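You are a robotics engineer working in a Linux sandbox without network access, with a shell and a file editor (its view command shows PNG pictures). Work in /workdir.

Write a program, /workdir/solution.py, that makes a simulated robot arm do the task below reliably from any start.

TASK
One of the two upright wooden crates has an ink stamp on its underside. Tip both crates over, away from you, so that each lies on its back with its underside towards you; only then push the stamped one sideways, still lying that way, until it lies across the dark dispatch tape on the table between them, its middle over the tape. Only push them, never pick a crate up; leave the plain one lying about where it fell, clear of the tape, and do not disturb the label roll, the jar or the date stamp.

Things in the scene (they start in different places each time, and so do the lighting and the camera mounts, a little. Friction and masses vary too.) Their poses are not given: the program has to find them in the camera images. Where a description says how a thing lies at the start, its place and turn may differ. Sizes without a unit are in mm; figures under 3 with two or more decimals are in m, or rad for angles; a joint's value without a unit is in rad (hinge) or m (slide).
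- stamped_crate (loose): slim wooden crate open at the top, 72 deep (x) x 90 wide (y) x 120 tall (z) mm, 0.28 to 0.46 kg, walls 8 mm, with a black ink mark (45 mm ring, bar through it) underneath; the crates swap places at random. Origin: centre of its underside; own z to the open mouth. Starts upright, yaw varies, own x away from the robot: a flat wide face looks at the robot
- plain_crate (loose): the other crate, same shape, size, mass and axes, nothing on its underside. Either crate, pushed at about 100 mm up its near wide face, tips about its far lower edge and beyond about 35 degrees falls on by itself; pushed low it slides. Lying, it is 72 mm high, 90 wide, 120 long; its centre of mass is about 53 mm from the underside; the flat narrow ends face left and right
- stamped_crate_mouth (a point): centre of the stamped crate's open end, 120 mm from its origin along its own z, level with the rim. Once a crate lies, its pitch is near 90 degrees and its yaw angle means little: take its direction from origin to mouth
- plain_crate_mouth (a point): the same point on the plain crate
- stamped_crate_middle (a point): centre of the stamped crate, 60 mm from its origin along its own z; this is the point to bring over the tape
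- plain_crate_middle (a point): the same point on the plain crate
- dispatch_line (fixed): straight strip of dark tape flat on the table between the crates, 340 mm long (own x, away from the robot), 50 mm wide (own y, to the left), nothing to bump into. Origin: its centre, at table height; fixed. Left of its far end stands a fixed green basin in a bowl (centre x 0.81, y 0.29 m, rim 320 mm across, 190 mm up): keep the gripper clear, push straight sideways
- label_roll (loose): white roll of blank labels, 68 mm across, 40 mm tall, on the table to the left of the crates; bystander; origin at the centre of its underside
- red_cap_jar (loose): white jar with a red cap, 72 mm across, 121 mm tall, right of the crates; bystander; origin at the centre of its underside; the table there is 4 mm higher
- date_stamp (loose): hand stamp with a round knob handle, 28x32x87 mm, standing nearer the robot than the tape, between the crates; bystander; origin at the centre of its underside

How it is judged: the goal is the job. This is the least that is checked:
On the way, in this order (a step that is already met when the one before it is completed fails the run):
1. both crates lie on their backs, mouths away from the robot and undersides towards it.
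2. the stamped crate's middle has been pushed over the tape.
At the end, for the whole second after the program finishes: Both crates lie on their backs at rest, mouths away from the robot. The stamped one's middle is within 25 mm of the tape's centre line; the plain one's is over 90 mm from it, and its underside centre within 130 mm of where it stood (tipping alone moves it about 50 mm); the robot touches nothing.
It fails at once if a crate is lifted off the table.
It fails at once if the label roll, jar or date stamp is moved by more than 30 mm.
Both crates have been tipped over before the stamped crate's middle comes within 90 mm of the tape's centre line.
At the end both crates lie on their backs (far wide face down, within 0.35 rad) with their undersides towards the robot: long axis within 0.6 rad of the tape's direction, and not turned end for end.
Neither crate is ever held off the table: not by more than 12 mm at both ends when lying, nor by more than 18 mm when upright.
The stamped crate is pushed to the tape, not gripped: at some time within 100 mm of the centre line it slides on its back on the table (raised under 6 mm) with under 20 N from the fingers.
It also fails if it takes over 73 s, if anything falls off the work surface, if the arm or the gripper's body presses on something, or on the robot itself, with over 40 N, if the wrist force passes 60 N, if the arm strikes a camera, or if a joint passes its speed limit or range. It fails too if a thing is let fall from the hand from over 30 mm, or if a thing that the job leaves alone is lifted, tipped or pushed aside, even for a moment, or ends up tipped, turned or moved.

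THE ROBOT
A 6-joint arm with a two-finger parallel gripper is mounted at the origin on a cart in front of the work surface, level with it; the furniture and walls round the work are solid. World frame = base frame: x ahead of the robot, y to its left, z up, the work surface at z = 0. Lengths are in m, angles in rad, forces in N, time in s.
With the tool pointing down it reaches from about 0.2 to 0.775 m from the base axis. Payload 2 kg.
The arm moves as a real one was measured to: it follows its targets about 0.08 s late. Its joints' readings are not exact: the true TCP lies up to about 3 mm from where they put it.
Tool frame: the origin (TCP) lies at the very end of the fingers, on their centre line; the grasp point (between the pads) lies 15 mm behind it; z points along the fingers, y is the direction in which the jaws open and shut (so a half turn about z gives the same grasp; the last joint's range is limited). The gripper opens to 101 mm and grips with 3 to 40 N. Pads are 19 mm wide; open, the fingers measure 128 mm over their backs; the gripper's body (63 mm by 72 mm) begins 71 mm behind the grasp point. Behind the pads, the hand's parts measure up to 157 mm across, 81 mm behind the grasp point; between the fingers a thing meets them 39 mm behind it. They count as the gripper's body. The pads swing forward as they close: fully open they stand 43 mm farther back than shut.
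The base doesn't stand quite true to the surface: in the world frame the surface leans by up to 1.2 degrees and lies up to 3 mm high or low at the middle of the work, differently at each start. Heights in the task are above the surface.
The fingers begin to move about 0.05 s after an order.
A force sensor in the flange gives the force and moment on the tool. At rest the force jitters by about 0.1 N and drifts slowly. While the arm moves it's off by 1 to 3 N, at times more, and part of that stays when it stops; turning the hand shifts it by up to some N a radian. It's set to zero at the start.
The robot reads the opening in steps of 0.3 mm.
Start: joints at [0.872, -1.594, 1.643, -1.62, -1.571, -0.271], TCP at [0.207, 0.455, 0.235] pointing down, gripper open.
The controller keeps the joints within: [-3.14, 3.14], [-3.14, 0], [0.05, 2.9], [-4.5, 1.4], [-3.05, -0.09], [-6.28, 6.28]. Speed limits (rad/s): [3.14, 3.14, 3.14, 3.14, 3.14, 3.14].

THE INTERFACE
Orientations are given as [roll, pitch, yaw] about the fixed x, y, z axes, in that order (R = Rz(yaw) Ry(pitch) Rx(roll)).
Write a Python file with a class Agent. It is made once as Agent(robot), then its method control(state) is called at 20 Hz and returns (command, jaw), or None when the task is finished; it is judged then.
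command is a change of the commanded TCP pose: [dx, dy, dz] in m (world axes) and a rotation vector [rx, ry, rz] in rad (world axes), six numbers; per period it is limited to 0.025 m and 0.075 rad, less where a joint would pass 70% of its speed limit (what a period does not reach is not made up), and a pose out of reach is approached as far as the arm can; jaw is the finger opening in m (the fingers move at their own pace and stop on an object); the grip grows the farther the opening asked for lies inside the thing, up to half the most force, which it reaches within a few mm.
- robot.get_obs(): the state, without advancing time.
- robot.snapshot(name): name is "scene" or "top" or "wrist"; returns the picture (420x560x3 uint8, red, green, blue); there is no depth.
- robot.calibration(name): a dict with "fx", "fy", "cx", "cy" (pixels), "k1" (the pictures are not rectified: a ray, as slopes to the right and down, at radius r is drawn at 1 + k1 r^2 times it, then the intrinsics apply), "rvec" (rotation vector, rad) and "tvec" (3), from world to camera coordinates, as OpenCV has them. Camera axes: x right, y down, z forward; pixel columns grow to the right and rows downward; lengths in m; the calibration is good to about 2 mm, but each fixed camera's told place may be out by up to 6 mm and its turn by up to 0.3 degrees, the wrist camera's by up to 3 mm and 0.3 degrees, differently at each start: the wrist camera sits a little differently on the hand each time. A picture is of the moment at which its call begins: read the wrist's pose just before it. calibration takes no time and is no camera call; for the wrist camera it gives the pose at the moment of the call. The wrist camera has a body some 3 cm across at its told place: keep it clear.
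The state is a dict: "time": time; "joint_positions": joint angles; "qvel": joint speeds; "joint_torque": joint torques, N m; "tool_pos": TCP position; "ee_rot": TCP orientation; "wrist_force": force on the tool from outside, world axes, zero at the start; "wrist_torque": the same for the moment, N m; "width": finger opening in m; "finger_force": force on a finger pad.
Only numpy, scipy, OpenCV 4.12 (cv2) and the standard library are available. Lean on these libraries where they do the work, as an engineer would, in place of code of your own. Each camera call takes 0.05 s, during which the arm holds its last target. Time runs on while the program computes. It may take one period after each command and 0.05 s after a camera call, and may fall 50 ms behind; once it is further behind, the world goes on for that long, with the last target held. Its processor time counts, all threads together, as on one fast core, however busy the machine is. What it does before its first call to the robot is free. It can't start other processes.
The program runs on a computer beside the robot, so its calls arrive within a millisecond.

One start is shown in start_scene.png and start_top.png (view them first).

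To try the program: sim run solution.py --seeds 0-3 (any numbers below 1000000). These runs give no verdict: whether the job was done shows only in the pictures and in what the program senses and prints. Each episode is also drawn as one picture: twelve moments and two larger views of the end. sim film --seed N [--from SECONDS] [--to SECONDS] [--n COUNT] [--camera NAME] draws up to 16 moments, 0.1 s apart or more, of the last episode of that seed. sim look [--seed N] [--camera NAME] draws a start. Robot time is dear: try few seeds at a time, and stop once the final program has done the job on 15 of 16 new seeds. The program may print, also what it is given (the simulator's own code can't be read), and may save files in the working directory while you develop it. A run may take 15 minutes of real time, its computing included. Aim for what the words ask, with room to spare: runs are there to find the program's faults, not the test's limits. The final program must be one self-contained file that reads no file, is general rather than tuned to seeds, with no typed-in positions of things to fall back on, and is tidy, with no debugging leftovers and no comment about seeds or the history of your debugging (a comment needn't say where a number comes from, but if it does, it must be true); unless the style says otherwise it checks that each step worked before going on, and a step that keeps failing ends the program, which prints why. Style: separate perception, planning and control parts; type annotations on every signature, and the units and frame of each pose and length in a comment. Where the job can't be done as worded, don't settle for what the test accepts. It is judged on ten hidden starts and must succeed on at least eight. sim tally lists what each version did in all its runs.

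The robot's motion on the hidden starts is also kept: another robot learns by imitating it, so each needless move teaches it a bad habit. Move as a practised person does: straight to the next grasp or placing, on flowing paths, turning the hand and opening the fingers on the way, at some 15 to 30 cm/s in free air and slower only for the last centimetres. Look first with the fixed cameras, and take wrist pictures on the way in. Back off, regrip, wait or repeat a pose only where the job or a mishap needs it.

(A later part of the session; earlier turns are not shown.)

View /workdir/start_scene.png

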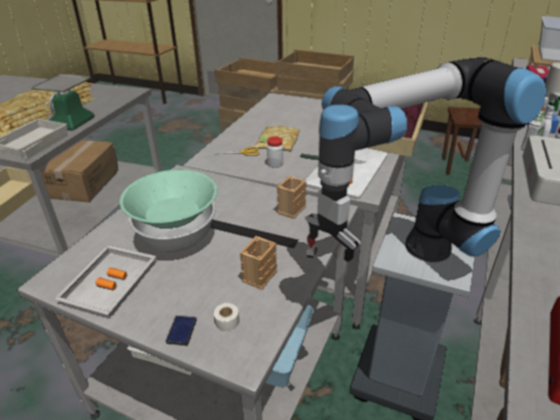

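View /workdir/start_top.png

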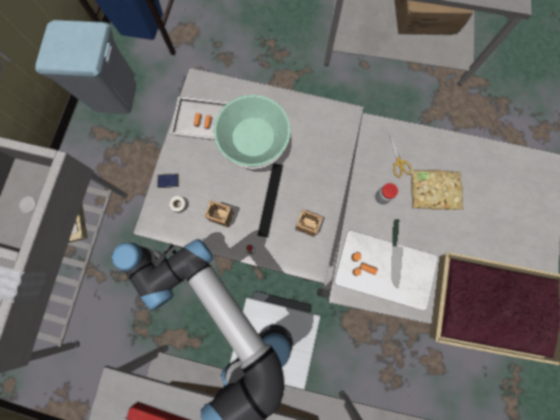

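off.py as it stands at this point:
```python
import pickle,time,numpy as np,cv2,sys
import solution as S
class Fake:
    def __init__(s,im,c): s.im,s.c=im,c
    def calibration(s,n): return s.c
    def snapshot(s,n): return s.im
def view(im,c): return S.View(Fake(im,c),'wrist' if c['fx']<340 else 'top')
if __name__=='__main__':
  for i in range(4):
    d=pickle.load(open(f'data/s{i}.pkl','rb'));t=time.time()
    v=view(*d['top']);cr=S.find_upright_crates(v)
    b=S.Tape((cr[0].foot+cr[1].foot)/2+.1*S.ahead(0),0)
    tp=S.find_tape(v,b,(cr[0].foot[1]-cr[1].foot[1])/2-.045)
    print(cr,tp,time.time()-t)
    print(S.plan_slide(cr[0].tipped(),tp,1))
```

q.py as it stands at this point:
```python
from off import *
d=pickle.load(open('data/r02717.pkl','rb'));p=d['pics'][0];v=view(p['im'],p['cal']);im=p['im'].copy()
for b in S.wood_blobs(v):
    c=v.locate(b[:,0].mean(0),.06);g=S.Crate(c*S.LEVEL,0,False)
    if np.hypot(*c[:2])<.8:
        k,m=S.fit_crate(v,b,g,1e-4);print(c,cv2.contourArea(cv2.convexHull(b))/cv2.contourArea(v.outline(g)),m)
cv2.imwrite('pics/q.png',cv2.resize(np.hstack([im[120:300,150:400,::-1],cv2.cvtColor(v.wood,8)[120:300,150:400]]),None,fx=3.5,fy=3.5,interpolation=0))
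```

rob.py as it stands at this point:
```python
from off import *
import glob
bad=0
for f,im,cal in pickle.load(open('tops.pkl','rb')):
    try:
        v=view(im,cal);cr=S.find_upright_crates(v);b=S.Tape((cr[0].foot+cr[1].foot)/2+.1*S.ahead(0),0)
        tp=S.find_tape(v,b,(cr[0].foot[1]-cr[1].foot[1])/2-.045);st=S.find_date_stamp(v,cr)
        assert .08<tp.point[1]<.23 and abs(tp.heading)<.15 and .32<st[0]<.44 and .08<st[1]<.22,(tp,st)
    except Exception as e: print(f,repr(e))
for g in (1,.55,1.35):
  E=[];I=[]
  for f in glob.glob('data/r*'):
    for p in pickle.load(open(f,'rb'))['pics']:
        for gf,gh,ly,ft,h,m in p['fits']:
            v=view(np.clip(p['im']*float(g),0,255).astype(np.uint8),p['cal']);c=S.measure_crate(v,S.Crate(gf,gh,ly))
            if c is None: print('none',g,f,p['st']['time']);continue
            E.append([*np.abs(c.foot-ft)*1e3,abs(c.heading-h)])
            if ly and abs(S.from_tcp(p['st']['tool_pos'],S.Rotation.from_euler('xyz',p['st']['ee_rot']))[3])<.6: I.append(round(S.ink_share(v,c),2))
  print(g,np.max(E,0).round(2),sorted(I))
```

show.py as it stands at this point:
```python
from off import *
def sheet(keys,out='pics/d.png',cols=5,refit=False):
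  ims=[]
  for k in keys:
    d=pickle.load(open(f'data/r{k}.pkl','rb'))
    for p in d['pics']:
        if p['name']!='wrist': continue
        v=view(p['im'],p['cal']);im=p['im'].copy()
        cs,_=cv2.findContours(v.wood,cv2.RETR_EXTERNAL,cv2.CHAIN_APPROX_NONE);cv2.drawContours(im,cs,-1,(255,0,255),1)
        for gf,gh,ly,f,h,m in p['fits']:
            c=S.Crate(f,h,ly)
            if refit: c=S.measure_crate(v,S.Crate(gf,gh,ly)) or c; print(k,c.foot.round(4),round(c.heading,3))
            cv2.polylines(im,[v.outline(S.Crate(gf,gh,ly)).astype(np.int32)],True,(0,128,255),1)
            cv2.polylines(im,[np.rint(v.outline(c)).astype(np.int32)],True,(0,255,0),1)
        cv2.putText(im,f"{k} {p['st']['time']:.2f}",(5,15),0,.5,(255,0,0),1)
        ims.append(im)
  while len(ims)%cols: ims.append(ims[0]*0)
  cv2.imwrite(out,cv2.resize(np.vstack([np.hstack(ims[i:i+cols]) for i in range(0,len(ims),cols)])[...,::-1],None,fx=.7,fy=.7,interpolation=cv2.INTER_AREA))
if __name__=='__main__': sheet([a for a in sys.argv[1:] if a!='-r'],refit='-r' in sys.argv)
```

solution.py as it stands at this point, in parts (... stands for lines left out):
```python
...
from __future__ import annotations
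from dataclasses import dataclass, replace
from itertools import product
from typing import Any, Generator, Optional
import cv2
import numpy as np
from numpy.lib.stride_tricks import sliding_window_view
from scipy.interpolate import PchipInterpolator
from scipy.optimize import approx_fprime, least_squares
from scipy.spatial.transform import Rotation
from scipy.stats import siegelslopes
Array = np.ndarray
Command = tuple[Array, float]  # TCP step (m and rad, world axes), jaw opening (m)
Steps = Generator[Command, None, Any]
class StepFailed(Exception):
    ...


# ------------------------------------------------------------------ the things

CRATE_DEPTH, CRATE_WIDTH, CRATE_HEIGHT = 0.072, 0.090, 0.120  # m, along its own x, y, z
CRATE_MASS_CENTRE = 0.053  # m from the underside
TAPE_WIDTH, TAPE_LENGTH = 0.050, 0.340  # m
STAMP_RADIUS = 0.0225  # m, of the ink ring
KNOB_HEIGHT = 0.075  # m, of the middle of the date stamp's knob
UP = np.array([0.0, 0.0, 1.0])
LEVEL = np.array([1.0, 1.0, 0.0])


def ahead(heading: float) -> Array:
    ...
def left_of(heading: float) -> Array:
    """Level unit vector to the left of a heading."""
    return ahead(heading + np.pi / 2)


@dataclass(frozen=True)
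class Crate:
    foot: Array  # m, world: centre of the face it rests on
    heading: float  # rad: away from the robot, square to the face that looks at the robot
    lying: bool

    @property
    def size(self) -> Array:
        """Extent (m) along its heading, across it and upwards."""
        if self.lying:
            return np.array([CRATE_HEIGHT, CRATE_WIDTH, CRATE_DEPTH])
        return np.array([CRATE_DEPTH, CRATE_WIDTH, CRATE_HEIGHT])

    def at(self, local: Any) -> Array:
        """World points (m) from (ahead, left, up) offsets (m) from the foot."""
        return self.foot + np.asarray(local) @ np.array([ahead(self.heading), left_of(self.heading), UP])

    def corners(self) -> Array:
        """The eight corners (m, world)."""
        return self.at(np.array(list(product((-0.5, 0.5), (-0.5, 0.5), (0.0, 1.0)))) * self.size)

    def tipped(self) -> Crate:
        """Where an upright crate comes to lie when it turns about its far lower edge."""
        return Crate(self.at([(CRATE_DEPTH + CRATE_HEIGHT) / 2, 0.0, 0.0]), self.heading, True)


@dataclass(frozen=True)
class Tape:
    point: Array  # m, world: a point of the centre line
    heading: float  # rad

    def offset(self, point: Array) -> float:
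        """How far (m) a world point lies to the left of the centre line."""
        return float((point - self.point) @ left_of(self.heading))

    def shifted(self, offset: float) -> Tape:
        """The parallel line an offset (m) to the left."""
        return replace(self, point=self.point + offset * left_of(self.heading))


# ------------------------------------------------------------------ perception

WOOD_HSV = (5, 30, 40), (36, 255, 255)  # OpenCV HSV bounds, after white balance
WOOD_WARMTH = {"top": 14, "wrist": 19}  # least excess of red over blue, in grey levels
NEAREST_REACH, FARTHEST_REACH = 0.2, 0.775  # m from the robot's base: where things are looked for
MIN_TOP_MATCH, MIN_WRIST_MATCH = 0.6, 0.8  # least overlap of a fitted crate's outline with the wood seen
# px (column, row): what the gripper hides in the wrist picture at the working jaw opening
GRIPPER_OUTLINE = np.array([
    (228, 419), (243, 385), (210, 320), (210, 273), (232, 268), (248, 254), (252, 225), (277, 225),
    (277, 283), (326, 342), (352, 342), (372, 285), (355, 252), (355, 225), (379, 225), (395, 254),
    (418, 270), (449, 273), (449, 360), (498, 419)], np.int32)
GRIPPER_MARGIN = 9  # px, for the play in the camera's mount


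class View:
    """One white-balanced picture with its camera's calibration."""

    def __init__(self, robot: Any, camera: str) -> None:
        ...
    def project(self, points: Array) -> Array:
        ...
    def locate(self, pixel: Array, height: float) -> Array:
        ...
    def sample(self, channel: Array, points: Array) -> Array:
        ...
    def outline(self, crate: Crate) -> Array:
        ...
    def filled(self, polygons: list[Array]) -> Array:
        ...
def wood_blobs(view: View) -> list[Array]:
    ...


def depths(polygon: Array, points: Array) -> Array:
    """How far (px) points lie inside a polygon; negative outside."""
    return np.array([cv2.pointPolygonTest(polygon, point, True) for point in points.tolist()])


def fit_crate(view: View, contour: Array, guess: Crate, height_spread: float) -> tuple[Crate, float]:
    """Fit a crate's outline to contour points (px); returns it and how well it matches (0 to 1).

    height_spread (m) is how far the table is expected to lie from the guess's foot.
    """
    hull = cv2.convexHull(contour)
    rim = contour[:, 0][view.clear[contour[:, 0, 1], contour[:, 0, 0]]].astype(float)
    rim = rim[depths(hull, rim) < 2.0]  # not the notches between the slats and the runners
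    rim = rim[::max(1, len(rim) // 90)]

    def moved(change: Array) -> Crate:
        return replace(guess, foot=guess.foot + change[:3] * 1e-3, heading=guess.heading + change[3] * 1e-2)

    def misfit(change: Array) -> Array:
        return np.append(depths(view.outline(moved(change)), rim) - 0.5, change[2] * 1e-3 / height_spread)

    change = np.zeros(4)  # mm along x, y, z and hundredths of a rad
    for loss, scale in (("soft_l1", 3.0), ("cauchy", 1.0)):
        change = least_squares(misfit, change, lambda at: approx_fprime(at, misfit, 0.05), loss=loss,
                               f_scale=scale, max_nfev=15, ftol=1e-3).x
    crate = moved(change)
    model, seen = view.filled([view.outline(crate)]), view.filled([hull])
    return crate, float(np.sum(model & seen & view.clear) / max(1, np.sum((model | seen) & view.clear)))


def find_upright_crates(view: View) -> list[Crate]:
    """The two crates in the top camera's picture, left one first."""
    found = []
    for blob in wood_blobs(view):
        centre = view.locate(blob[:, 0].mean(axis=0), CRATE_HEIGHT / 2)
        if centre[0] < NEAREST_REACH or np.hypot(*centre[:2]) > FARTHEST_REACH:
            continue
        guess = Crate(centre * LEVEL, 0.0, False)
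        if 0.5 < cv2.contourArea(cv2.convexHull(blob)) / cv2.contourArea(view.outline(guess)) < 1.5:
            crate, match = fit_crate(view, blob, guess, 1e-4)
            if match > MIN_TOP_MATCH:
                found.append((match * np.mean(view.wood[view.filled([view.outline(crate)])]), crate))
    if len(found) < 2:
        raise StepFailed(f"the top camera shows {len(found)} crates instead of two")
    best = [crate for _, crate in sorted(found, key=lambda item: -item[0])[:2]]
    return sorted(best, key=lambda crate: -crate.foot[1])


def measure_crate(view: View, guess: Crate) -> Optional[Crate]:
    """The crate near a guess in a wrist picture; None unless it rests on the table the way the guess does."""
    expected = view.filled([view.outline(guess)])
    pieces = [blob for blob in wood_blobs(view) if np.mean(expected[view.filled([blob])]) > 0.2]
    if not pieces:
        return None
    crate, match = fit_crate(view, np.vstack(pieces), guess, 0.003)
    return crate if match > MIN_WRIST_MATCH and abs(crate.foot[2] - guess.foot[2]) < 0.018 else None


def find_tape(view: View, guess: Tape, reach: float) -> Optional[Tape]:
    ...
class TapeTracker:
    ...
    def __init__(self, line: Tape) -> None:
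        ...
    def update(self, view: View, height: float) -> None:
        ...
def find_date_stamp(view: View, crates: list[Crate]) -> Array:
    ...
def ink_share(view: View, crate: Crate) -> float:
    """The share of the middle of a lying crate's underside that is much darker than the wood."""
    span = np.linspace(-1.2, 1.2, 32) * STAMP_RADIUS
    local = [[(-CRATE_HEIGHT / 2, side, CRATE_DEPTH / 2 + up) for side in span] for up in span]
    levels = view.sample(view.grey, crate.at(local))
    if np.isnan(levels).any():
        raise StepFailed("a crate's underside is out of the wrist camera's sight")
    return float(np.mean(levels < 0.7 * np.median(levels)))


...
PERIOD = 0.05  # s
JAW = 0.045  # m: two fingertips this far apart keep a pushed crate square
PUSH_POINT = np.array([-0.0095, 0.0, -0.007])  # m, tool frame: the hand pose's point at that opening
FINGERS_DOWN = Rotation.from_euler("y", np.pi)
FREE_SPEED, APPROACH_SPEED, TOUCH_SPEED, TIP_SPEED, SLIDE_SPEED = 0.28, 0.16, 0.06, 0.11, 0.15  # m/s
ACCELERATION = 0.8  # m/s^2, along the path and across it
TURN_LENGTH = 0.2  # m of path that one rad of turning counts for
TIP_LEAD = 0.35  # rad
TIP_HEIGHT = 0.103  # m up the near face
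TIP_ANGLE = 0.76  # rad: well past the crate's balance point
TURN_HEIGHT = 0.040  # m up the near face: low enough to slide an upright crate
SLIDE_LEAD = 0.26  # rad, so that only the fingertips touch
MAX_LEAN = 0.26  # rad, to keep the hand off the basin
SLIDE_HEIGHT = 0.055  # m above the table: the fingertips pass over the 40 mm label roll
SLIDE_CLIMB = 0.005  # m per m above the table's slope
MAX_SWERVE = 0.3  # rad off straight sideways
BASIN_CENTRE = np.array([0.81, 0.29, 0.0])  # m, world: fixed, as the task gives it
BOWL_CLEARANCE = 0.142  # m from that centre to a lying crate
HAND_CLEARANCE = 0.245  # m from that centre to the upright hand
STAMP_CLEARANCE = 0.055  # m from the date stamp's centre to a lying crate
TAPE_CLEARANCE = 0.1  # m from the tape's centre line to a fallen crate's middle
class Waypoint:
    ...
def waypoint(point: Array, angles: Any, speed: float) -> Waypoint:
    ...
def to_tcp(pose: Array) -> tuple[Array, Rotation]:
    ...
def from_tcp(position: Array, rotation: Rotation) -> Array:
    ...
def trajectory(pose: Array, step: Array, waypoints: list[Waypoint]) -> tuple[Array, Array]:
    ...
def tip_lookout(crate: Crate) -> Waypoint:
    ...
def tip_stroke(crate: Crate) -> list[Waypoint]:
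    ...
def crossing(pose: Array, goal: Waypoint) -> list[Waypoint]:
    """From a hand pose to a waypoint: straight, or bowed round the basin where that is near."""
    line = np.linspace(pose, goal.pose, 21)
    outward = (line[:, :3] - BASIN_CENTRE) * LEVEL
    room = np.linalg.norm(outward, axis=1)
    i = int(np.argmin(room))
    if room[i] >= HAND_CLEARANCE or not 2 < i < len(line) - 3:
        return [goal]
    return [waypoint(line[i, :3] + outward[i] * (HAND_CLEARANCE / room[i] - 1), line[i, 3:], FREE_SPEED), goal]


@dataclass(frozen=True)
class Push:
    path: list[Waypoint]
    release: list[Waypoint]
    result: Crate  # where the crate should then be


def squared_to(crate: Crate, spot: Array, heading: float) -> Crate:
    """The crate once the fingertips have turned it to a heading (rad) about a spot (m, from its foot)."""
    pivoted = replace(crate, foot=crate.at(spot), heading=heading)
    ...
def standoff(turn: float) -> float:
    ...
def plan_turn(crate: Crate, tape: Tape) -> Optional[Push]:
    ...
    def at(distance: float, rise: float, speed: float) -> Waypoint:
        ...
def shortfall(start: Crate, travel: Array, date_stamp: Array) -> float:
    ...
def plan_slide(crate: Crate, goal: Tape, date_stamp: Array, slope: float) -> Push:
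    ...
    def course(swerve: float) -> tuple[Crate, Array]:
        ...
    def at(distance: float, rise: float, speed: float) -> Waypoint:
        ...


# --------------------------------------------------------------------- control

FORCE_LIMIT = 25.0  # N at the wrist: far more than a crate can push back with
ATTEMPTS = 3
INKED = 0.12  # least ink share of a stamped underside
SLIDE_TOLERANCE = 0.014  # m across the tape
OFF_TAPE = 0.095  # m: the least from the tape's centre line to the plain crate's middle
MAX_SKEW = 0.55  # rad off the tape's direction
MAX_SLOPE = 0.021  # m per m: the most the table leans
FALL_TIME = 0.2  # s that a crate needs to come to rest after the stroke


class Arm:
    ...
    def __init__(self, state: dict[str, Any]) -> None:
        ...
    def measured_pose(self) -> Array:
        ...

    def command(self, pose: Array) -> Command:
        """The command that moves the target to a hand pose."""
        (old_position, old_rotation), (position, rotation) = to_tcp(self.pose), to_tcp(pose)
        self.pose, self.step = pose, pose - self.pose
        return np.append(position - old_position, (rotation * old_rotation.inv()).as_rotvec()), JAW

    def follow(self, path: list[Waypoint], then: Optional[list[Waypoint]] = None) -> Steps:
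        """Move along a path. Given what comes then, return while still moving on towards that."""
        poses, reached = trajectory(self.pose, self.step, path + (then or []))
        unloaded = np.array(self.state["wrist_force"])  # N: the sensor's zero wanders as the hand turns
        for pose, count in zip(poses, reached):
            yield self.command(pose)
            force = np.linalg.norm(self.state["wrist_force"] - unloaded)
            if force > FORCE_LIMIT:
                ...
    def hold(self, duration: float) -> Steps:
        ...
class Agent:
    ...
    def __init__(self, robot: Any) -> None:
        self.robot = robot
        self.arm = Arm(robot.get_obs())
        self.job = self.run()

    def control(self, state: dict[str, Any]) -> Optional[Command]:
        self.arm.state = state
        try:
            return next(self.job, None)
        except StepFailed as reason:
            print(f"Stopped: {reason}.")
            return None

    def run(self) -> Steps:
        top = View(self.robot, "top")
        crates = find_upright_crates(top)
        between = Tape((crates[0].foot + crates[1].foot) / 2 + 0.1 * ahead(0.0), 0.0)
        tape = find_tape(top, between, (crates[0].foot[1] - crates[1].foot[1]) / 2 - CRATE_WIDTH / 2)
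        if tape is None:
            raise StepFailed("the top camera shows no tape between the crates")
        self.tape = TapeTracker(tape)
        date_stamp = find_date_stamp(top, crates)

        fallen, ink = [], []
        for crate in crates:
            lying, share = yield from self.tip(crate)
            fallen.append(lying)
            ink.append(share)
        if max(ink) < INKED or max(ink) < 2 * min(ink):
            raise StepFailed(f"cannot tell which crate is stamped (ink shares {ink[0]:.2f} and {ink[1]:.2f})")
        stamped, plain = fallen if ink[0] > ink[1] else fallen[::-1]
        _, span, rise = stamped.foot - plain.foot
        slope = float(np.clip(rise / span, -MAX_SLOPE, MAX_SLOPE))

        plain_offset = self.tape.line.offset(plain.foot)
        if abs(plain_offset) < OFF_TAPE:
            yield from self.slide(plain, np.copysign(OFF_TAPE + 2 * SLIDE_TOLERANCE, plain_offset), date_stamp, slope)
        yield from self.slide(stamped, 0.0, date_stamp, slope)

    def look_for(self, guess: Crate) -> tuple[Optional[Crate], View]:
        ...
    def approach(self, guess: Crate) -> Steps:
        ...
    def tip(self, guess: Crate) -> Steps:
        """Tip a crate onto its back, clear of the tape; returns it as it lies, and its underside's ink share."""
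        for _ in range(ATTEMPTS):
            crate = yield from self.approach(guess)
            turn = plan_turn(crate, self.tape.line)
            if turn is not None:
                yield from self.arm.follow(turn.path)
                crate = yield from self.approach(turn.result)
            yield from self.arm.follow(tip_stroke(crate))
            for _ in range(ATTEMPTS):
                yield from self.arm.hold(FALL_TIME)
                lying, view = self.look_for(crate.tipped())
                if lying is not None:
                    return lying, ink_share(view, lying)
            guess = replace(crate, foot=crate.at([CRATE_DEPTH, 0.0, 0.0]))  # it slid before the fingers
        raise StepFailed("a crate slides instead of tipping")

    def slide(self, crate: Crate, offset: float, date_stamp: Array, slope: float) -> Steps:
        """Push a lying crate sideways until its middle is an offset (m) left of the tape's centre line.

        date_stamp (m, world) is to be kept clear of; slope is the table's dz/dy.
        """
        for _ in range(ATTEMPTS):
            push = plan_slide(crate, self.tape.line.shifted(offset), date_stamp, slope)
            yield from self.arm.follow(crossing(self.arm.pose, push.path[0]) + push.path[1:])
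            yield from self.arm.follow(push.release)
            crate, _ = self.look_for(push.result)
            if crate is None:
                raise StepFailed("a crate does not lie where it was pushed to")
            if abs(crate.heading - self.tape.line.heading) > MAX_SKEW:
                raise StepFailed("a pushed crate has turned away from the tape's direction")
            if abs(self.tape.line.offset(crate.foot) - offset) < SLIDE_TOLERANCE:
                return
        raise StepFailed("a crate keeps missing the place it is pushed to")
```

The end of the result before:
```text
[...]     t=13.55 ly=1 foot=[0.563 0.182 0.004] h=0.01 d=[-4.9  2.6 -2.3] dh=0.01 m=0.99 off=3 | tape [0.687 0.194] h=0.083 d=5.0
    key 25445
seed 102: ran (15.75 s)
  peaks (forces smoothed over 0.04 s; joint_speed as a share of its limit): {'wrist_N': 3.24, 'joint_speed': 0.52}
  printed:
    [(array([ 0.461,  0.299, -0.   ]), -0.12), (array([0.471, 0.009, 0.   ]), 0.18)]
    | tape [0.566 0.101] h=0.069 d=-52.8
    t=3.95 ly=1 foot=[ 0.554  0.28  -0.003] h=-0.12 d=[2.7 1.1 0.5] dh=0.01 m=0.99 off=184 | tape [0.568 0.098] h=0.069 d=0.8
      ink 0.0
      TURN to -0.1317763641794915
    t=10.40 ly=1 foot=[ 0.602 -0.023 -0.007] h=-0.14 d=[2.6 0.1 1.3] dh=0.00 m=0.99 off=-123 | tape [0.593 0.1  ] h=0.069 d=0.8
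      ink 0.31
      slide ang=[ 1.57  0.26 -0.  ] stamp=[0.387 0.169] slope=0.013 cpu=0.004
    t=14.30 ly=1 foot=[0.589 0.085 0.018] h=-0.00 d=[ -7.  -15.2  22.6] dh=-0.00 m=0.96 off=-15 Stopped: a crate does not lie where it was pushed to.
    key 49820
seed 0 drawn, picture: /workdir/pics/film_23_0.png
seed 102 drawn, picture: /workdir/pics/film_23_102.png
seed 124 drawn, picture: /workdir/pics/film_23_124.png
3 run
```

```bash
cd /workdir; cat > q.py <<'E'
from off import *
o=[]
for k in sys.argv[1:]:
    d=pickle.load(open(f'data/r{k}.pkl','rb'));p=[p for p in d['pics'] if p['name']=='wrist'][-1];v=view(p['im'],p['cal']);im=p['im'].copy()
    gf,gh,ly,f,h,m=p['fits'][-1]
    im[~v.clear]//=2
    cs,_=cv2.findContours(v.wood,cv2.RETR_EXTERNAL,cv2.CHAIN_APPROX_NONE);cv2.drawContours(im,cs,-1,(255,0,255),1)
    cv2.polylines(im,[v.outline(S.Crate(gf,gh,ly)).astype(np.int32)],True,(0,128,255),1)
    cv2.polylines(im,[np.rint(v.outline(S.Crate(f,h,ly))).astype(np.int32)],True,(0,255,0),1)
    o.append(im[130:380,160:460,::-1])
cv2.imwrite('pics/q.png',cv2.resize(np.hstack(o),None,fx=2.2,fy=2.2,interpolation=0))
E
python q.py 49820 39679 25445
```

View /workdir/pics/q.png

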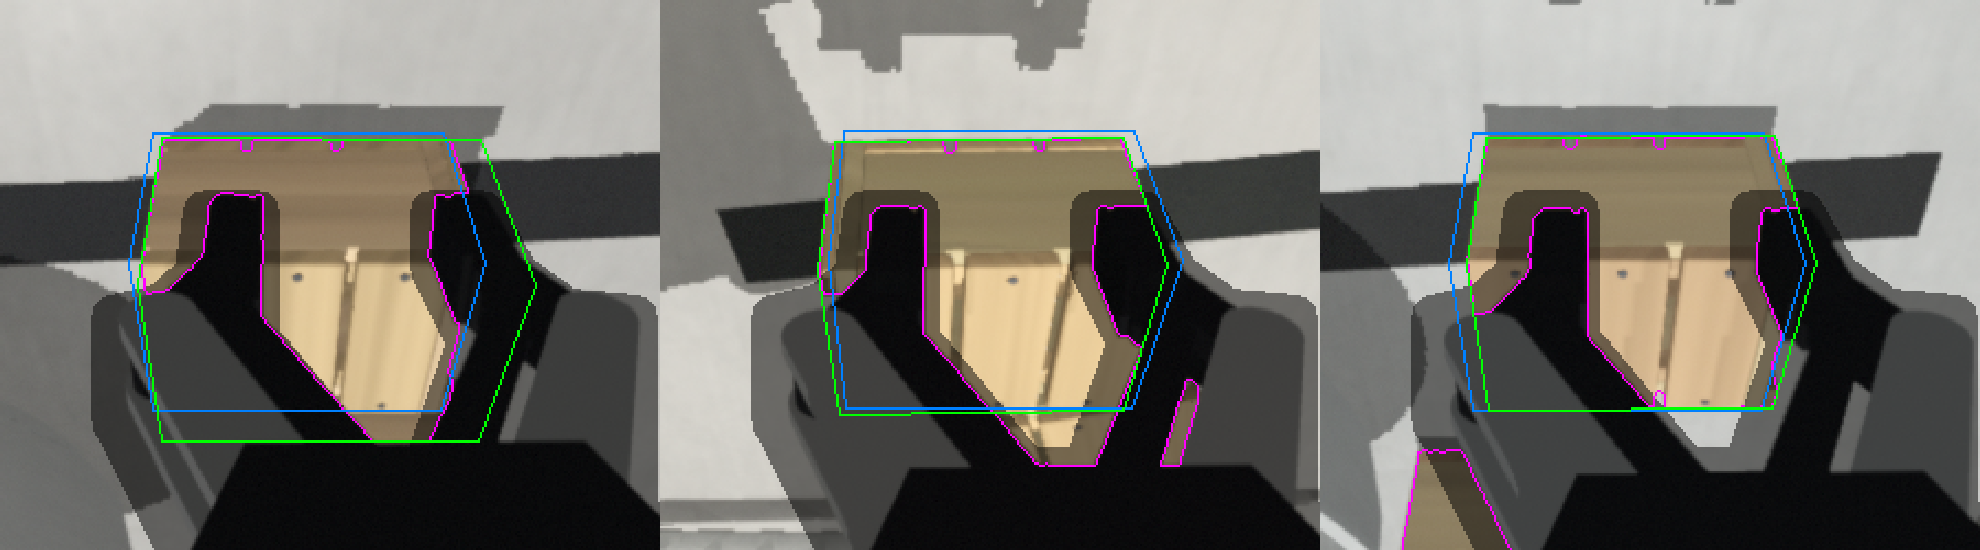

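```bash
cd /workdir; python - <<'E'
s=open('solution.py').read()
s=s.replace("(326, 342), (352, 342)","(319, 334), (355, 334)").replace("GRIPPER_MARGIN = 9 ","GRIPPER_MARGIN = 12 ")
s=s.replace("guess: Crate, height_spread: float)","guess: Crate, play: float)").replace("height_spread (m) is how far the table is expected to lie from the guess's foot.","play (m) is how far above or below the guess's foot the table may lie.")
s=s.replace("rim) - 0.5, change[2] * 1e-3 / height_spread)","rim) - 0.5, 4e-3 * change[2] / play)")
s=s.replace('''    for loss, scale in''','''    limit = np.array([np.inf, np.inf, play * 1e3, np.inf])
    for loss, scale in''').replace("loss=loss,\n                               f_scale=scale,","(-limit, limit),\n                               loss=loss, f_scale=scale,")
s=s.replace("fit_crate(view, blob, guess, 1e-4)","fit_crate(view, blob, guess, 0.001)")
s=s.replace("fit_crate(view, np.vstack(pieces), guess, 0.003)","fit_crate(view, np.vstack(pieces), guess, 0.005 if guess.lying else 0.015)")
s=s.replace(" and abs(crate.foot[2] - guess.foot[2]) < 0.018","")
open('solution.py','w').write(s)
E
python rob.py; python show.py -r 49820 39679
```

```text
1 [3.810e+00 1.730e+01 2.253e+01 1.000e-02] [0.0, 0.0, 0.0, 0.0, 0.0, 0.0, 0.0, 0.0, 0.0, 0.27, 0.28, 0.28, 0.29, 0.3, 0.31, 0.31, 0.31, 0.32]
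0.55 [4.590e+00 1.894e+01 2.422e+01 1.000e-02] [0.0, 0.0, 0.0, 0.0, 0.0, 0.0, 0.0, 0.0, 0.0, 0.27, 0.28, 0.28, 0.3, 0.3, 0.31, 0.31, 0.32, 0.32]
1.35 [3.540e+00 1.684e+01 2.256e+01 1.000e-02] [0.0, 0.0, 0.0, 0.0, 0.0, 0.0, 0.0, 0.0, 0.0, 0.27, 0.27, 0.28, 0.28, 0.29, 0.3, 0.31, 0.31, 0.32]
49820 [ 0.4565  0.2918 -0.003 ] -0.13
49820 [ 0.5544  0.2803 -0.0025] -0.127
49820 [ 0.4647  0.0059 -0.0073] 0.145
49820 [ 0.5048 -0.0105 -0.0078] -0.137
49820 [ 0.6024 -0.0236 -0.0066] -0.138
49820 [ 0.5932  0.1019 -0.0042] 0.001
39679 [0.4445 0.4301 0.0017] 0.228
39679 [5.397e-01 4.536e-01 3.000e-04] 0.231
39679 [ 0.4795  0.0015 -0.0029] 0.241
39679 [ 0.5741  0.0263 -0.0041] 0.25
39679 [ 0.5252  0.1173 -0.0022] 0.019
```

```bash
cd /workdir; python - <<'E'
s=open('solution.py').read()
s=s.replace('''        for _ in range(ATTEMPTS):
            push = plan_slide''','''        side = np.sign(self.tape.line.offset(crate.foot) - offset)
        for _ in range(ATTEMPTS):
            push = plan_slide''')
s=s.replace('''            if abs(self.tape.line.offset(crate.foot) - offset) < SLIDE_TOLERANCE:
                return
        raise StepFailed("a crate keeps missing the place it is pushed to")''','''            short = side * (self.tape.line.offset(crate.foot) - offset)  # m still to go
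            if short < -MAX_OVERSHOOT:
                raise StepFailed(f"a crate went {-short * 1e3:.0f} mm too far")
            if short < SLIDE_TOLERANCE:
                return
        raise StepFailed("a crate keeps stopping short of the place it is pushed to")''')
s=s.replace("SLIDE_TOLERANCE = 0.014  # m across the tape","SLIDE_TOLERANCE, MAX_OVERSHOOT = 0.014, 0.022  # m across the tape: short of the goal, past it")
s=s.replace("STAMP_RADIUS","INK_RADIUS")
s=s.replace('''    path: list[Waypoint]
    release: list[Waypoint]
''','''    """A low push with both fingertips."""
    path: list[Waypoint]
    release: list[Waypoint]  # the way clear of the crate, unless the next move is that
''')
s=s.replace("        self.job = self.run()\n","        self.tape: TapeTracker  # from the first picture on\n        self.job = self.run()\n")
s=s.replace("    def run(self) -> Steps:\n",'    def run(self) -> Steps:\n        """The whole job: survey, tip the left crate, tip the right one, push the stamped one."""\n')
open('solution.py','w').write(s)
E
cat solution.py; awk 'length>120' solution.py; python -m pyflakes solution.py
```

```text
"""Tip two crates onto their backs, then push the stamped one over the dispatch tape.

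Unless a comment says otherwise, lengths are in m, angles in rad, times in s, and
positions are in the world frame (x ahead of the robot, y to its left, z up).
A heading is an angle about the world z axis, zero along x.
"""
from __future__ import annotations

from dataclasses import dataclass, replace
from itertools import product
from typing import Any, Generator, Optional

import cv2
import numpy as np
from numpy.lib.stride_tricks import sliding_window_view
from scipy.interpolate import PchipInterpolator
from scipy.optimize import approx_fprime, least_squares
from scipy.spatial.transform import Rotation
from scipy.stats import siegelslopes

Array = np.ndarray
Command = tuple[Array, float]  # TCP step (m and rad, world axes), jaw opening (m)
Steps = Generator[Command, None, Any]


class StepFailed(Exception):
    """A step of the job did not work; the message says why."""


# ------------------------------------------------------------------ the things

CRATE_DEPTH, CRATE_WIDTH, CRATE_HEIGHT = 0.072, 0.090, 0.120  # m, along its own x, y, z
CRATE_MASS_CENTRE = 0.053  # m from the underside
TAPE_WIDTH, TAPE_LENGTH = 0.050, 0.340  # m
INK_RADIUS = 0.0225  # m, of the ink ring
KNOB_HEIGHT = 0.075  # m, of the middle of the date stamp's knob
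UP = np.array([0.0, 0.0, 1.0])
LEVEL = np.array([1.0, 1.0, 0.0])


def ahead(heading: float) -> Array:
    """Level unit vector along a heading."""
    return np.array([np.cos(heading), np.sin(heading), 0.0])


def left_of(heading: float) -> Array:
    """Level unit vector to the left of a heading."""
    return ahead(heading + np.pi / 2)


@dataclass(frozen=True)
class Crate:
    foot: Array  # m, world: centre of the face it rests on
    heading: float  # rad: away from the robot, square to the face that looks at the robot
    lying: bool

    @property
    def size(self) -> Array:
        """Extent (m) along its heading, across it and upwards."""
        if self.lying:
            return np.array([CRATE_HEIGHT, CRATE_WIDTH, CRATE_DEPTH])
        return np.array([CRATE_DEPTH, CRATE_WIDTH, CRATE_HEIGHT])

    def at(self, local: Any) -> Array:
        """World points (m) from (ahead, left, up) offsets (m) from the foot."""
        return self.foot + np.asarray(local) @ np.array([ahead(self.heading), left_of(self.heading), UP])

    def corners(self) -> Array:
        """The eight corners (m, world)."""
        return self.at(np.array(list(product((-0.5, 0.5), (-0.5, 0.5), (0.0, 1.0)))) * self.size)

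    def tipped(self) -> Crate:
        """Where an upright crate comes to lie when it turns about its far lower edge."""
        return Crate(self.at([(CRATE_DEPTH + CRATE_HEIGHT) / 2, 0.0, 0.0]), self.heading, True)


@dataclass(frozen=True)
class Tape:
    point: Array  # m, world: a point of the centre line
    heading: float  # rad

    def offset(self, point: Array) -> float:
        """How far (m) a world point lies to the left of the centre line."""
        return float((point - self.point) @ left_of(self.heading))

    def shifted(self, offset: float) -> Tape:
        """The parallel line an offset (m) to the left."""
        return replace(self, point=self.point + offset * left_of(self.heading))


# ------------------------------------------------------------------ perception

WOOD_HSV = (5, 30, 40), (36, 255, 255)  # OpenCV HSV bounds, after white balance
WOOD_WARMTH = {"top": 14, "wrist": 19}  # least excess of red over blue, in grey levels
NEAREST_REACH, FARTHEST_REACH = 0.2, 0.775  # m from the robot's base: where things are looked for
MIN_TOP_MATCH, MIN_WRIST_MATCH = 0.6, 0.8  # least overlap of a fitted crate's outline with the wood seen
# px (column, row): what the gripper hides in the wrist picture at the working jaw opening
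GRIPPER_OUTLINE = np.array([
    (228, 419), (243, 385), (210, 320), (210, 273), (232, 268), (248, 254), (252, 225), (277, 225),
    (277, 283), (319, 334), (355, 334), (372, 285), (355, 252), (355, 225), (379, 225), (395, 254),
    (418, 270), (449, 273), (449, 360), (498, 419)], np.int32)
GRIPPER_MARGIN = 12  # px, for the play in the camera's mount


class View:
    """One white-balanced picture with its camera's calibration."""

    def __init__(self, robot: Any, camera: str) -> None:
        calibration = robot.calibration(camera)
        image = robot.snapshot(camera)
        self.rvec = np.asarray(calibration["rvec"], float)  # rad, world to camera
        self.tvec = np.asarray(calibration["tvec"], float)  # m, world to camera
        self.matrix = np.array([[calibration["fx"], 0.0, calibration["cx"]],
                                [0.0, calibration["fy"], calibration["cy"]], [0.0, 0.0, 1.0]])  # px
        self.distortion = np.array([calibration["k1"], 0.0, 0.0, 0.0])

        small = np.ascontiguousarray(image[::6, ::6])
        hsv = cv2.cvtColor(small, cv2.COLOR_RGB2HSV)
        table = small[(hsv[..., 1] < 70) & (hsv[..., 2] >= np.percentile(hsv[..., 2], 70))]  # bright and grey
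        tint = np.median(table, axis=0) if len(table) else np.ones(3)
        image = cv2.transform(image, np.diag(tint.mean() / tint))
        self.grey = cv2.cvtColor(image, cv2.COLOR_RGB2GRAY)
        self.redness = image @ np.array([1.0, -2.0, 1.0], np.float32)  # about zero for grey and for wood
        wood = cv2.inRange(cv2.cvtColor(image, cv2.COLOR_RGB2HSV), *WOOD_HSV)
        wood[cv2.subtract(image[..., 0], image[..., 2]) < WOOD_WARMTH[camera]] = 0
        self.wood = cv2.morphologyEx(wood, cv2.MORPH_OPEN, np.ones((3, 3), np.uint8))

        hidden = np.pad(np.zeros_like(self.grey)[2:-2, 2:-2], 2, constant_values=1)
        if camera == "wrist":
            cv2.fillPoly(hidden, [GRIPPER_OUTLINE], 1)
            cv2.polylines(hidden, [GRIPPER_OUTLINE], True, 1, 2 * GRIPPER_MARGIN)
        self.clear = hidden == 0  # where neither the gripper nor the picture's edge cuts things off

    def project(self, points: Array) -> Array:
        """Pixels (column, row) of world points (m)."""
        pixels, _ = cv2.projectPoints(points.reshape(-1, 3), self.rvec, self.tvec, self.matrix, self.distortion)
        return pixels.reshape(*points.shape[:-1], 2).astype(np.float32)

    def locate(self, pixel: Array, height: float) -> Array:
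        """The world point (m) at z = height (m) that a pixel (column, row) shows."""
        slopes = cv2.undistortPoints(np.array([[pixel]], float), self.matrix, self.distortion).ravel()
        to_world = Rotation.from_rotvec(self.rvec).inv()
        origin, ray = -to_world.apply(self.tvec), to_world.apply([*slopes, 1.0])
        return origin + ray * (height - origin[2]) / ray[2]

    def sample(self, channel: Array, points: Array) -> Array:
        """A channel's levels at a two-dimensional grid of world points (m); NaN where out of sight."""
        levels = np.where(self.clear, channel, np.nan).astype(np.float32)
        return cv2.remap(levels, self.project(points), None, cv2.INTER_LINEAR, borderValue=np.nan)

    def outline(self, crate: Crate) -> Array:
        """The polygon (px) that a crate covers."""
        return cv2.convexHull(self.project(crate.corners()))

    def filled(self, polygons: list[Array]) -> Array:
        """Boolean picture of the inside of polygons (px)."""
        mask = np.zeros_like(self.grey)
        cv2.fillPoly(mask, [np.rint(polygon).astype(np.int32) for polygon in polygons], 1)
        return mask > 0


def wood_blobs(view: View) -> list[Array]:
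    """Outer contours (px) of the wood-coloured patches."""
    contours, _ = cv2.findContours(view.wood, cv2.RETR_EXTERNAL, cv2.CHAIN_APPROX_NONE)
    return [contour for contour in contours if len(contour) >= 30]


def depths(polygon: Array, points: Array) -> Array:
    """How far (px) points lie inside a polygon; negative outside."""
    return np.array([cv2.pointPolygonTest(polygon, point, True) for point in points.tolist()])


def fit_crate(view: View, contour: Array, guess: Crate, play: float) -> tuple[Crate, float]:
    """Fit a crate's outline to contour points (px); returns it and how well it matches (0 to 1).

    play (m) is how far above or below the guess's foot the table may lie.
    """
    hull = cv2.convexHull(contour)
    rim = contour[:, 0][view.clear[contour[:, 0, 1], contour[:, 0, 0]]].astype(float)
    rim = rim[depths(hull, rim) < 2.0]  # not the notches between the slats and the runners
    rim = rim[::max(1, len(rim) // 90)]

    def moved(change: Array) -> Crate:
        return replace(guess, foot=guess.foot + change[:3] * 1e-3, heading=guess.heading + change[3] * 1e-2)

    def misfit(change: Array) -> Array:
        return np.append(depths(view.outline(moved(change)), rim) - 0.5, 4e-3 * change[2] / play)

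    change = np.zeros(4)  # mm along x, y, z and hundredths of a rad
    limit = np.array([np.inf, np.inf, play * 1e3, np.inf])
    for loss, scale in (("soft_l1", 3.0), ("cauchy", 1.0)):
        change = least_squares(misfit, change, lambda at: approx_fprime(at, misfit, 0.05), (-limit, limit),
                               loss=loss, f_scale=scale, max_nfev=15, ftol=1e-3).x
    crate = moved(change)
    model, seen = view.filled([view.outline(crate)]), view.filled([hull])
    return crate, float(np.sum(model & seen & view.clear) / max(1, np.sum((model | seen) & view.clear)))


def find_upright_crates(view: View) -> list[Crate]:
    """The two crates in the top camera's picture, left one first."""
    found = []
    for blob in wood_blobs(view):
        centre = view.locate(blob[:, 0].mean(axis=0), CRATE_HEIGHT / 2)
        if centre[0] < NEAREST_REACH or np.hypot(*centre[:2]) > FARTHEST_REACH:
            continue
        guess = Crate(centre * LEVEL, 0.0, False)
        if 0.5 < cv2.contourArea(cv2.convexHull(blob)) / cv2.contourArea(view.outline(guess)) < 1.5:
            crate, match = fit_crate(view, blob, guess, 0.001)
            if match > MIN_TOP_MATCH:
                found.append((match * np.mean(view.wood[view.filled([view.outline(crate)])]), crate))
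    if len(found) < 2:
        raise StepFailed(f"the top camera shows {len(found)} crates instead of two")
    best = [crate for _, crate in sorted(found, key=lambda item: -item[0])[:2]]
    return sorted(best, key=lambda crate: -crate.foot[1])


def measure_crate(view: View, guess: Crate) -> Optional[Crate]:
    """The crate near a guess in a wrist picture; None unless it rests on the table the way the guess does."""
    expected = view.filled([view.outline(guess)])
    pieces = [blob for blob in wood_blobs(view) if np.mean(expected[view.filled([blob])]) > 0.2]
    if not pieces:
        return None
    crate, match = fit_crate(view, np.vstack(pieces), guess, 0.005 if guess.lying else 0.015)
    return crate if match > MIN_WRIST_MATCH else None


def find_tape(view: View, guess: Tape, reach: float) -> Optional[Tape]:
    """Find the tape within reach (m) to either side of a guess, as a dark band of the right width."""
    half = 12  # cells in half the tape's width
    along = np.arange(-0.7 * TAPE_LENGTH, 0.7 * TAPE_LENGTH, 0.005)
    across = np.arange(-reach, reach, TAPE_WIDTH / 2 / half)
    grid = guess.point + along[:, None, None] * ahead(guess.heading) + across[:, None] * left_of(guess.heading)
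    levels = view.sample(view.grey, grid)
    if np.isnan(levels).all():
        return None
    bands = sliding_window_view(levels, 3 * half + 1, axis=1)  # the tape and a margin on both sides
    inner = bands[..., half - 2:2 - half].max(axis=-1)
    flanks = np.minimum(bands[..., 0], bands[..., -1])
    is_band = (inner < 0.55 * flanks) & (inner < 0.4 * np.nanpercentile(levels, 80))
    darkness = np.where(is_band, bands[..., half // 2:-half // 2].mean(axis=-1), np.inf)
    rows = np.flatnonzero(is_band.any(axis=1))
    if len(rows) < 8:
        return None
    centres = grid[rows, darkness[rows].argmin(axis=1) + 3 * half // 2]
    slope, intercept = siegelslopes(centres[:, 1], centres[:, 0])
    x = np.median(centres[:, 0])
    return Tape(np.array([x, intercept + slope * x, guess.point[2]]), float(np.arctan(slope)))


class TapeTracker:
    """The tape: its heading from the top camera, its place from the closer wrist pictures."""

    def __init__(self, line: Tape) -> None:
        self.line = line
        self.origin = line
        self.offsets: list[float] = []  # m to the left of the top camera's line

    def update(self, view: View, height: float) -> None:
        """Add a wrist picture in which the table lies at z = height (m)."""
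        seen = find_tape(view, replace(self.line, point=np.append(self.line.point[:2], height)), 0.07)
        if seen is not None and abs(seen.heading - self.line.heading) < 0.05:
            self.offsets.append(self.origin.offset(seen.point))
            self.line = self.origin.shifted(np.median(self.offsets))


def find_date_stamp(view: View, crates: list[Crate]) -> Array:
    """Where the date stamp stands (m, world): under the red knob between the crates, on the robot's side."""
    left, right = (crate.foot for crate in crates)
    xs = np.arange(NEAREST_REACH, max(left[0], right[0]) + 0.05, 0.003)
    ys = np.arange(right[1], left[1], 0.003)
    grid = np.stack(np.broadcast_arrays(xs[:, None], ys, KNOB_HEIGHT), axis=-1)
    redness = cv2.GaussianBlur(np.nan_to_num(view.sample(view.redness, grid)), (0, 0), 2.0)
    if redness.max() < 20:
        raise StepFailed("the top camera does not show the date stamp")
    return grid[redness > 0.7 * redness.max()].mean(axis=0) * LEVEL


def ink_share(view: View, crate: Crate) -> float:
    """The share of the middle of a lying crate's underside that is much darker than the wood."""
    span = np.linspace(-1.2, 1.2, 32) * INK_RADIUS
    local = [[(-CRATE_HEIGHT / 2, side, CRATE_DEPTH / 2 + up) for side in span] for up in span]
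    levels = view.sample(view.grey, crate.at(local))
    if np.isnan(levels).any():
        raise StepFailed("a crate's underside is out of the wrist camera's sight")
    return float(np.mean(levels < 0.7 * np.median(levels)))


# -------------------------------------------------------------------- planning
# A hand pose is [x, y, z, heading, lead, lean]. Its point (m, world) is midway between
# the leading edges of the two fingertips. The hand pushes along the heading, with the
# wrist camera behind it. Lead and lean (rad) swing the fingers from straight down
# towards the heading and towards its left.

PERIOD = 0.05  # s
JAW = 0.045  # m: two fingertips this far apart keep a pushed crate square
PUSH_POINT = np.array([-0.0095, 0.0, -0.007])  # m, tool frame: the hand pose's point at that opening
FINGERS_DOWN = Rotation.from_euler("y", np.pi)

FREE_SPEED, APPROACH_SPEED, TOUCH_SPEED, TIP_SPEED, SLIDE_SPEED = 0.28, 0.16, 0.06, 0.11, 0.15  # m/s
ACCELERATION = 0.8  # m/s^2, along the path and across it
TURN_LENGTH = 0.2  # m of path that one rad of turning counts for

TIP_LEAD = 0.35  # rad
TIP_HEIGHT = 0.103  # m up the near face
TIP_ANGLE = 0.76  # rad: well past the crate's balance point
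< truncated lines 306-348 >
..._LENGTH])
    first_speed = np.linalg.norm(step * weights) / PERIOD
    history = [pose - step] if first_speed > 0.01 else []
    knots = np.array(history + [pose] + [w.pose for w in waypoints]) * weights
    marks = np.append(0.0, np.cumsum(np.maximum(np.linalg.norm(np.diff(knots, axis=0), axis=1), 1e-6)))
    curve = PchipInterpolator(marks, knots)
    start, ends = marks[len(history)], marks[len(history) + 1:]

    samples = np.linspace(start, ends[-1], 400)
    gaps = np.maximum(np.linalg.norm(np.diff(curve(samples), axis=0), axis=1), 1e-9)
    tangents = np.diff(curve(samples), axis=0) / gaps[:, None]
    bend = np.pad(np.linalg.norm(np.diff(tangents, axis=0), axis=1) / gaps[1:], 1)
    speeds = np.array([w.speed for w in waypoints])[np.searchsorted(ends, samples)]
    speeds = np.minimum(speeds, np.maximum(np.sqrt(1.5 * ACCELERATION / (bend + 1e-6)), TOUCH_SPEED))
    speeds[0], speeds[-1] = first_speed, 0.0
    for i, gap in enumerate(gaps):
        speeds[i + 1] = min(speeds[i + 1], np.sqrt(speeds[i] ** 2 + 2 * ACCELERATION * gap))
    for i, gap in reversed(list(enumerate(gaps))):
        speeds[i] = min(speeds[i], np.sqrt(speeds[i + 1] ** 2 + 2 * ACCELERATION * gap))
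    times = np.append(0.0, np.cumsum(2 * gaps / (speeds[1:] + speeds[:-1])))
    progress = np.interp(np.arange(PERIOD, times[-1] + PERIOD, PERIOD), times, samples)
    return curve(progress) / weights, np.searchsorted(ends, progress, side="right")


def tip_lookout(crate: Crate) -> Waypoint:
    """Before an upright crate, where the wrist camera sees all of it."""
    return waypoint(crate.at([-CRATE_DEPTH / 2 - 0.06, 0.0, 0.165]), (crate.heading, TIP_LEAD, 0.0), FREE_SPEED)


def tip_stroke(crate: Crate) -> list[Waypoint]:
    """Meet the near face high up and follow that spot's arc about the far lower edge."""
    angles = (crate.heading, TIP_LEAD, 0.0)
    path = [waypoint(crate.at([-CRATE_DEPTH / 2 - 0.015, 0.0, TIP_HEIGHT]), angles, APPROACH_SPEED)]
    for tilt in np.linspace(0.0, TIP_ANGLE, 6):
        forward, _, up = Rotation.from_euler("y", tilt).apply([-CRATE_DEPTH, 0.0, TIP_HEIGHT])
        path.append(waypoint(crate.at([CRATE_DEPTH / 2 + forward, 0.0, up]), angles,
                             TIP_SPEED if tilt else TOUCH_SPEED))
    return path


def crossing(pose: Array, goal: Waypoint) -> list[Waypoint]:
    """From a hand pose to a waypoint: straight, or bowed round the basin where that is near."""
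    line = np.linspace(pose, goal.pose, 21)
    outward = (line[:, :3] - BASIN_CENTRE) * LEVEL
    room = np.linalg.norm(outward, axis=1)
    i = int(np.argmin(room))
    if room[i] >= HAND_CLEARANCE or not 2 < i < len(line) - 3:
        return [goal]
    return [waypoint(line[i, :3] + outward[i] * (HAND_CLEARANCE / room[i] - 1), line[i, 3:], FREE_SPEED), goal]


@dataclass(frozen=True)
class Push:
    """A low push with both fingertips."""
    path: list[Waypoint]
    release: list[Waypoint]  # the way clear of the crate, unless the next move is that
    result: Crate  # where the crate should then be


def squared_to(crate: Crate, spot: Array, heading: float) -> Crate:
    """The crate once the fingertips have turned it to a heading (rad) about a spot (m, from its foot)."""
    pivoted = replace(crate, foot=crate.at(spot), heading=heading)
    return replace(pivoted, foot=pivoted.at(-spot))


def standoff(turn: float) -> float:
    """Distance (m) from a face at which the fingertips are clear of it, if they are askew by turn (rad)."""
    return 0.012 + 0.05 * abs(np.sin(turn))


def plan_turn(crate: Crate, tape: Tape) -> Optional[Push]:
    """For an upright crate that would fall too near the tape, a short low push that aims it away."""
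    side = np.sign(tape.offset(crate.foot))
    if side * tape.offset(crate.tipped().foot) > TAPE_CLEARANCE:
        return None
    spot = np.array([-CRATE_DEPTH / 2, 0.0, TURN_HEIGHT])
    for heading in np.linspace(crate.heading, tape.heading + side * MAX_SWERVE, 20):
        result = squared_to(crate, spot, heading)
        if side * tape.offset(result.tipped().foot) > TAPE_CLEARANCE + 0.012:
            break
    turn = abs(heading - crate.heading)
    gap, depth = standoff(turn), 0.004 + 0.12 * turn  # m: a crate turns only as it is pushed along

    def at(distance: float, rise: float, speed: float) -> Waypoint:
        """A waypoint a distance (m) past the contact and a rise (m) above it, at a speed (m/s)."""
        return waypoint(crate.at(spot) + distance * ahead(heading) + rise * UP, (heading, TIP_LEAD, 0.0), speed)

    path = [at(-gap - 0.01, 0.03, FREE_SPEED), at(-gap, 0.003, APPROACH_SPEED), at(depth, 0.0, TOUCH_SPEED)]
    return Push(path, [], replace(result, foot=result.foot + depth * ahead(heading)))


def shortfall(start: Crate, travel: Array, date_stamp: Array) -> float:
    """By how much (m) a lying crate that slides by travel (m, world) falls short of its clearances."""
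    shifts = np.linspace(0.0, 1.0, 16)[:, None, None] * travel
    worst = 0.0
    for end, obstacle, clearance in ((0.5, BASIN_CENTRE, BOWL_CLEARANCE), (-0.5, date_stamp, STAMP_CLEARANCE)):
        edge = start.at([[end * CRATE_HEIGHT, y * CRATE_WIDTH, 0.0] for y in np.linspace(-0.5, 0.5, 7)])
        distances = np.linalg.norm((edge + shifts - obstacle) * LEVEL, axis=-1).min(axis=1)
        worst = max(worst, min(clearance, distances[0]) - distances.min())
    return worst


def plan_slide(crate: Crate, goal: Tape, date_stamp: Array, slope: float) -> Push:
    """Push a lying crate's middle to a goal line, a fingertip on either side of its centre of mass.

    The push is straight sideways, or as little askew as clears the basin's bowl and the date stamp.
    It follows the table, whose z grows by slope (m per m) along y, so as not to wedge the crate down.
    """
    side = float(np.sign(goal.offset(crate.foot)))  # +1: pushed from the left
    spot = np.array([CRATE_MASS_CENTRE - CRATE_HEIGHT / 2, side * CRATE_WIDTH / 2, SLIDE_HEIGHT])

    def course(swerve: float) -> tuple[Crate, Array]:
        """The crate squared to a push that is askew by swerve (rad), and its travel (m, world) to the line."""
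        start = squared_to(crate, spot, swerve)
        direction = -side * left_of(swerve)
        direction += (slope * direction[1] + SLIDE_CLIMB) * UP
        return start, direction * -goal.offset(start.foot) / (direction @ left_of(goal.heading))

    swerves = sorted(np.linspace(-MAX_SWERVE, MAX_SWERVE, 21), key=abs)
    start, travel = course(min(swerves, key=lambda swerve: shortfall(*course(swerve), date_stamp)))
    contact, length = crate.at(spot), float(np.linalg.norm(travel))
    basin_room = np.linalg.norm((np.linspace(contact, contact + travel, 16) - BASIN_CENTRE) * LEVEL, axis=1).min()
    lean = np.interp(basin_room, [HAND_CLEARANCE - 0.05, HAND_CLEARANCE], [MAX_LEAN, 0.0])
    contact -= lean * JAW / 2 * UP  # leaning raises the far fingertip
    angles = (start.heading - side * np.pi / 2, SLIDE_LEAD, side * lean)
    gap = standoff(start.heading - crate.heading)

    def at(distance: float, rise: float, speed: float) -> Waypoint:
        """A waypoint a distance (m) past the contact and a rise (m) above it, at a speed (m/s)."""
        return waypoint(contact + distance / length * travel + rise * UP, angles, speed)

    path = [at(-gap, 0.052, FREE_SPEED), at(-gap - 0.009, 0.026, FREE_SPEED), at(-gap, 0.003, APPROACH_SPEED),
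            at(-0.4 * gap, 0.0, TOUCH_SPEED), at(0.0, 0.0, TOUCH_SPEED), at(length, 0.0, SLIDE_SPEED)]
    return Push(path, [at(length - 0.04, 0.055, FREE_SPEED)], replace(start, foot=start.foot + travel))


# --------------------------------------------------------------------- control

FORCE_LIMIT = 25.0  # N at the wrist: far more than a crate can push back with
ATTEMPTS = 3
INKED = 0.12  # least ink share of a stamped underside
SLIDE_TOLERANCE, MAX_OVERSHOOT = 0.014, 0.022  # m across the tape: short of the goal, past it
OFF_TAPE = 0.095  # m: the least from the tape's centre line to the plain crate's middle
MAX_SKEW = 0.55  # rad off the tape's direction
MAX_SLOPE = 0.021  # m per m: the most the table leans
FALL_TIME = 0.2  # s that a crate needs to come to rest after the stroke


class Arm:
    """Streams hand poses to the robot as TCP steps."""

    def __init__(self, state: dict[str, Any]) -> None:
        self.state = state
        self.pose = self.measured_pose()  # hand pose last commanded
        self.step = np.zeros(6)  # its change in the last period

    def measured_pose(self) -> Array:
        """The hand pose that the joints give."""
        return from_tcp(np.asarray(self.state["tool_pos"]), Rotation.from_euler("xyz", self.state["ee_rot"]))

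    def command(self, pose: Array) -> Command:
        """The command that moves the target to a hand pose."""
        (old_position, old_rotation), (position, rotation) = to_tcp(self.pose), to_tcp(pose)
        self.pose, self.step = pose, pose - self.pose
        return np.append(position - old_position, (rotation * old_rotation.inv()).as_rotvec()), JAW

    def follow(self, path: list[Waypoint], then: Optional[list[Waypoint]] = None) -> Steps:
        """Move along a path. Given what comes then, return while still moving on towards that."""
        poses, reached = trajectory(self.pose, self.step, path + (then or []))
        unloaded = np.array(self.state["wrist_force"])  # N: the sensor's zero wanders as the hand turns
        for pose, count in zip(poses, reached):
            yield self.command(pose)
            force = np.linalg.norm(self.state["wrist_force"] - unloaded)
            if force > FORCE_LIMIT:
                yield self.command(self.pose - 3 * self.step)
                raise StepFailed(f"the hand ran into something ({force:.0f} N)")
            if then and count >= len(path):
                return
        self.step = np.zeros(6)

    def hold(self, duration: float) -> Steps:
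        """Stay still for a duration (s)."""
        for _ in range(round(duration / PERIOD)):
            yield self.command(self.pose)


class Agent:
    """Runs the job step by step, checking each step with the cameras."""

    def __init__(self, robot: Any) -> None:
        self.robot = robot
        self.arm = Arm(robot.get_obs())
        self.tape: TapeTracker  # from the first picture on
        self.job = self.run()

    def control(self, state: dict[str, Any]) -> Optional[Command]:
        self.arm.state = state
        try:
            return next(self.job, None)
        except StepFailed as reason:
            print(f"Stopped: {reason}.")
            return None

    def run(self) -> Steps:
        """The whole job: survey, tip the left crate, tip the right one, push the stamped one."""
        top = View(self.robot, "top")
        crates = find_upright_crates(top)
        between = Tape((crates[0].foot + crates[1].foot) / 2 + 0.1 * ahead(0.0), 0.0)
        tape = find_tape(top, between, (crates[0].foot[1] - crates[1].foot[1]) / 2 - CRATE_WIDTH / 2)
        if tape is None:
            raise StepFailed("the top camera shows no tape between the crates")
        self.tape = TapeTracker(tape)
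        date_stamp = find_date_stamp(top, crates)

        fallen, ink = [], []
        for crate in crates:
            lying, share = yield from self.tip(crate)
            fallen.append(lying)
            ink.append(share)
        if max(ink) < INKED or max(ink) < 2 * min(ink):
            raise StepFailed(f"cannot tell which crate is stamped (ink shares {ink[0]:.2f} and {ink[1]:.2f})")
        stamped, plain = fallen if ink[0] > ink[1] else fallen[::-1]
        _, span, rise = stamped.foot - plain.foot
        slope = float(np.clip(rise / span, -MAX_SLOPE, MAX_SLOPE))

        plain_offset = self.tape.line.offset(plain.foot)
        if abs(plain_offset) < OFF_TAPE:
            yield from self.slide(plain, np.copysign(OFF_TAPE + 2 * SLIDE_TOLERANCE, plain_offset), date_stamp, slope)
        yield from self.slide(stamped, 0.0, date_stamp, slope)

    def look_for(self, guess: Crate) -> tuple[Optional[Crate], View]:
        """Take a wrist picture; measure in it the crate near a guess, if it is there, and the tape."""
        view = View(self.robot, "wrist")
        crate = measure_crate(view, guess)
        if crate is not None:
            self.tape.update(view, crate.foot[2])
        return crate, view

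    def approach(self, guess: Crate) -> Steps:
        """Come in before an upright crate and measure it on the way; returns it."""
        yield from self.arm.follow(crossing(self.arm.pose, tip_lookout(guess)), then=tip_stroke(guess))
        crate, _ = self.look_for(guess)
        if crate is None:
            raise StepFailed("the wrist camera does not find the crate that is to be tipped")
        return crate

    def tip(self, guess: Crate) -> Steps:
        """Tip a crate onto its back, clear of the tape; returns it as it lies, and its underside's ink share."""
        for _ in range(ATTEMPTS):
            crate = yield from self.approach(guess)
            turn = plan_turn(crate, self.tape.line)
            if turn is not None:
                yield from self.arm.follow(turn.path)
                crate = yield from self.approach(turn.result)
            yield from self.arm.follow(tip_stroke(crate))
            for _ in range(ATTEMPTS):
                yield from self.arm.hold(FALL_TIME)
                lying, view = self.look_for(crate.tipped())
                if lying is not None:
                    return lying, ink_share(view, lying)
            guess = replace(crate, foot=crate.at([CRATE_DEPTH, 0.0, 0.0]))  # it slid before the fingers
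        raise StepFailed("a crate slides instead of tipping")

    def slide(self, crate: Crate, offset: float, date_stamp: Array, slope: float) -> Steps:
        """Push a lying crate sideways until its middle is an offset (m) left of the tape's centre line.

        date_stamp (m, world) is to be kept clear of; slope is the table's dz/dy.
        """
        side = np.sign(self.tape.line.offset(crate.foot) - offset)
        for _ in range(ATTEMPTS):
            push = plan_slide(crate, self.tape.line.shifted(offset), date_stamp, slope)
            yield from self.arm.follow(crossing(self.arm.pose, push.path[0]) + push.path[1:])
            yield from self.arm.follow(push.release)
            crate, _ = self.look_for(push.result)
            if crate is None:
                raise StepFailed("a crate does not lie where it was pushed to")
            if abs(crate.heading - self.tape.line.heading) > MAX_SKEW:
                raise StepFailed("a pushed crate has turned away from the tape's direction")
            short = side * (self.tape.line.offset(crate.foot) - offset)  # m still to go
            if short < -MAX_OVERSHOOT:
                raise StepFailed(f"a crate went {-short * 1e3:.0f} mm too far")
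            if short < SLIDE_TOLERANCE:
                return
        raise StepFailed("a crate keeps stopping short of the place it is pushed to")
```

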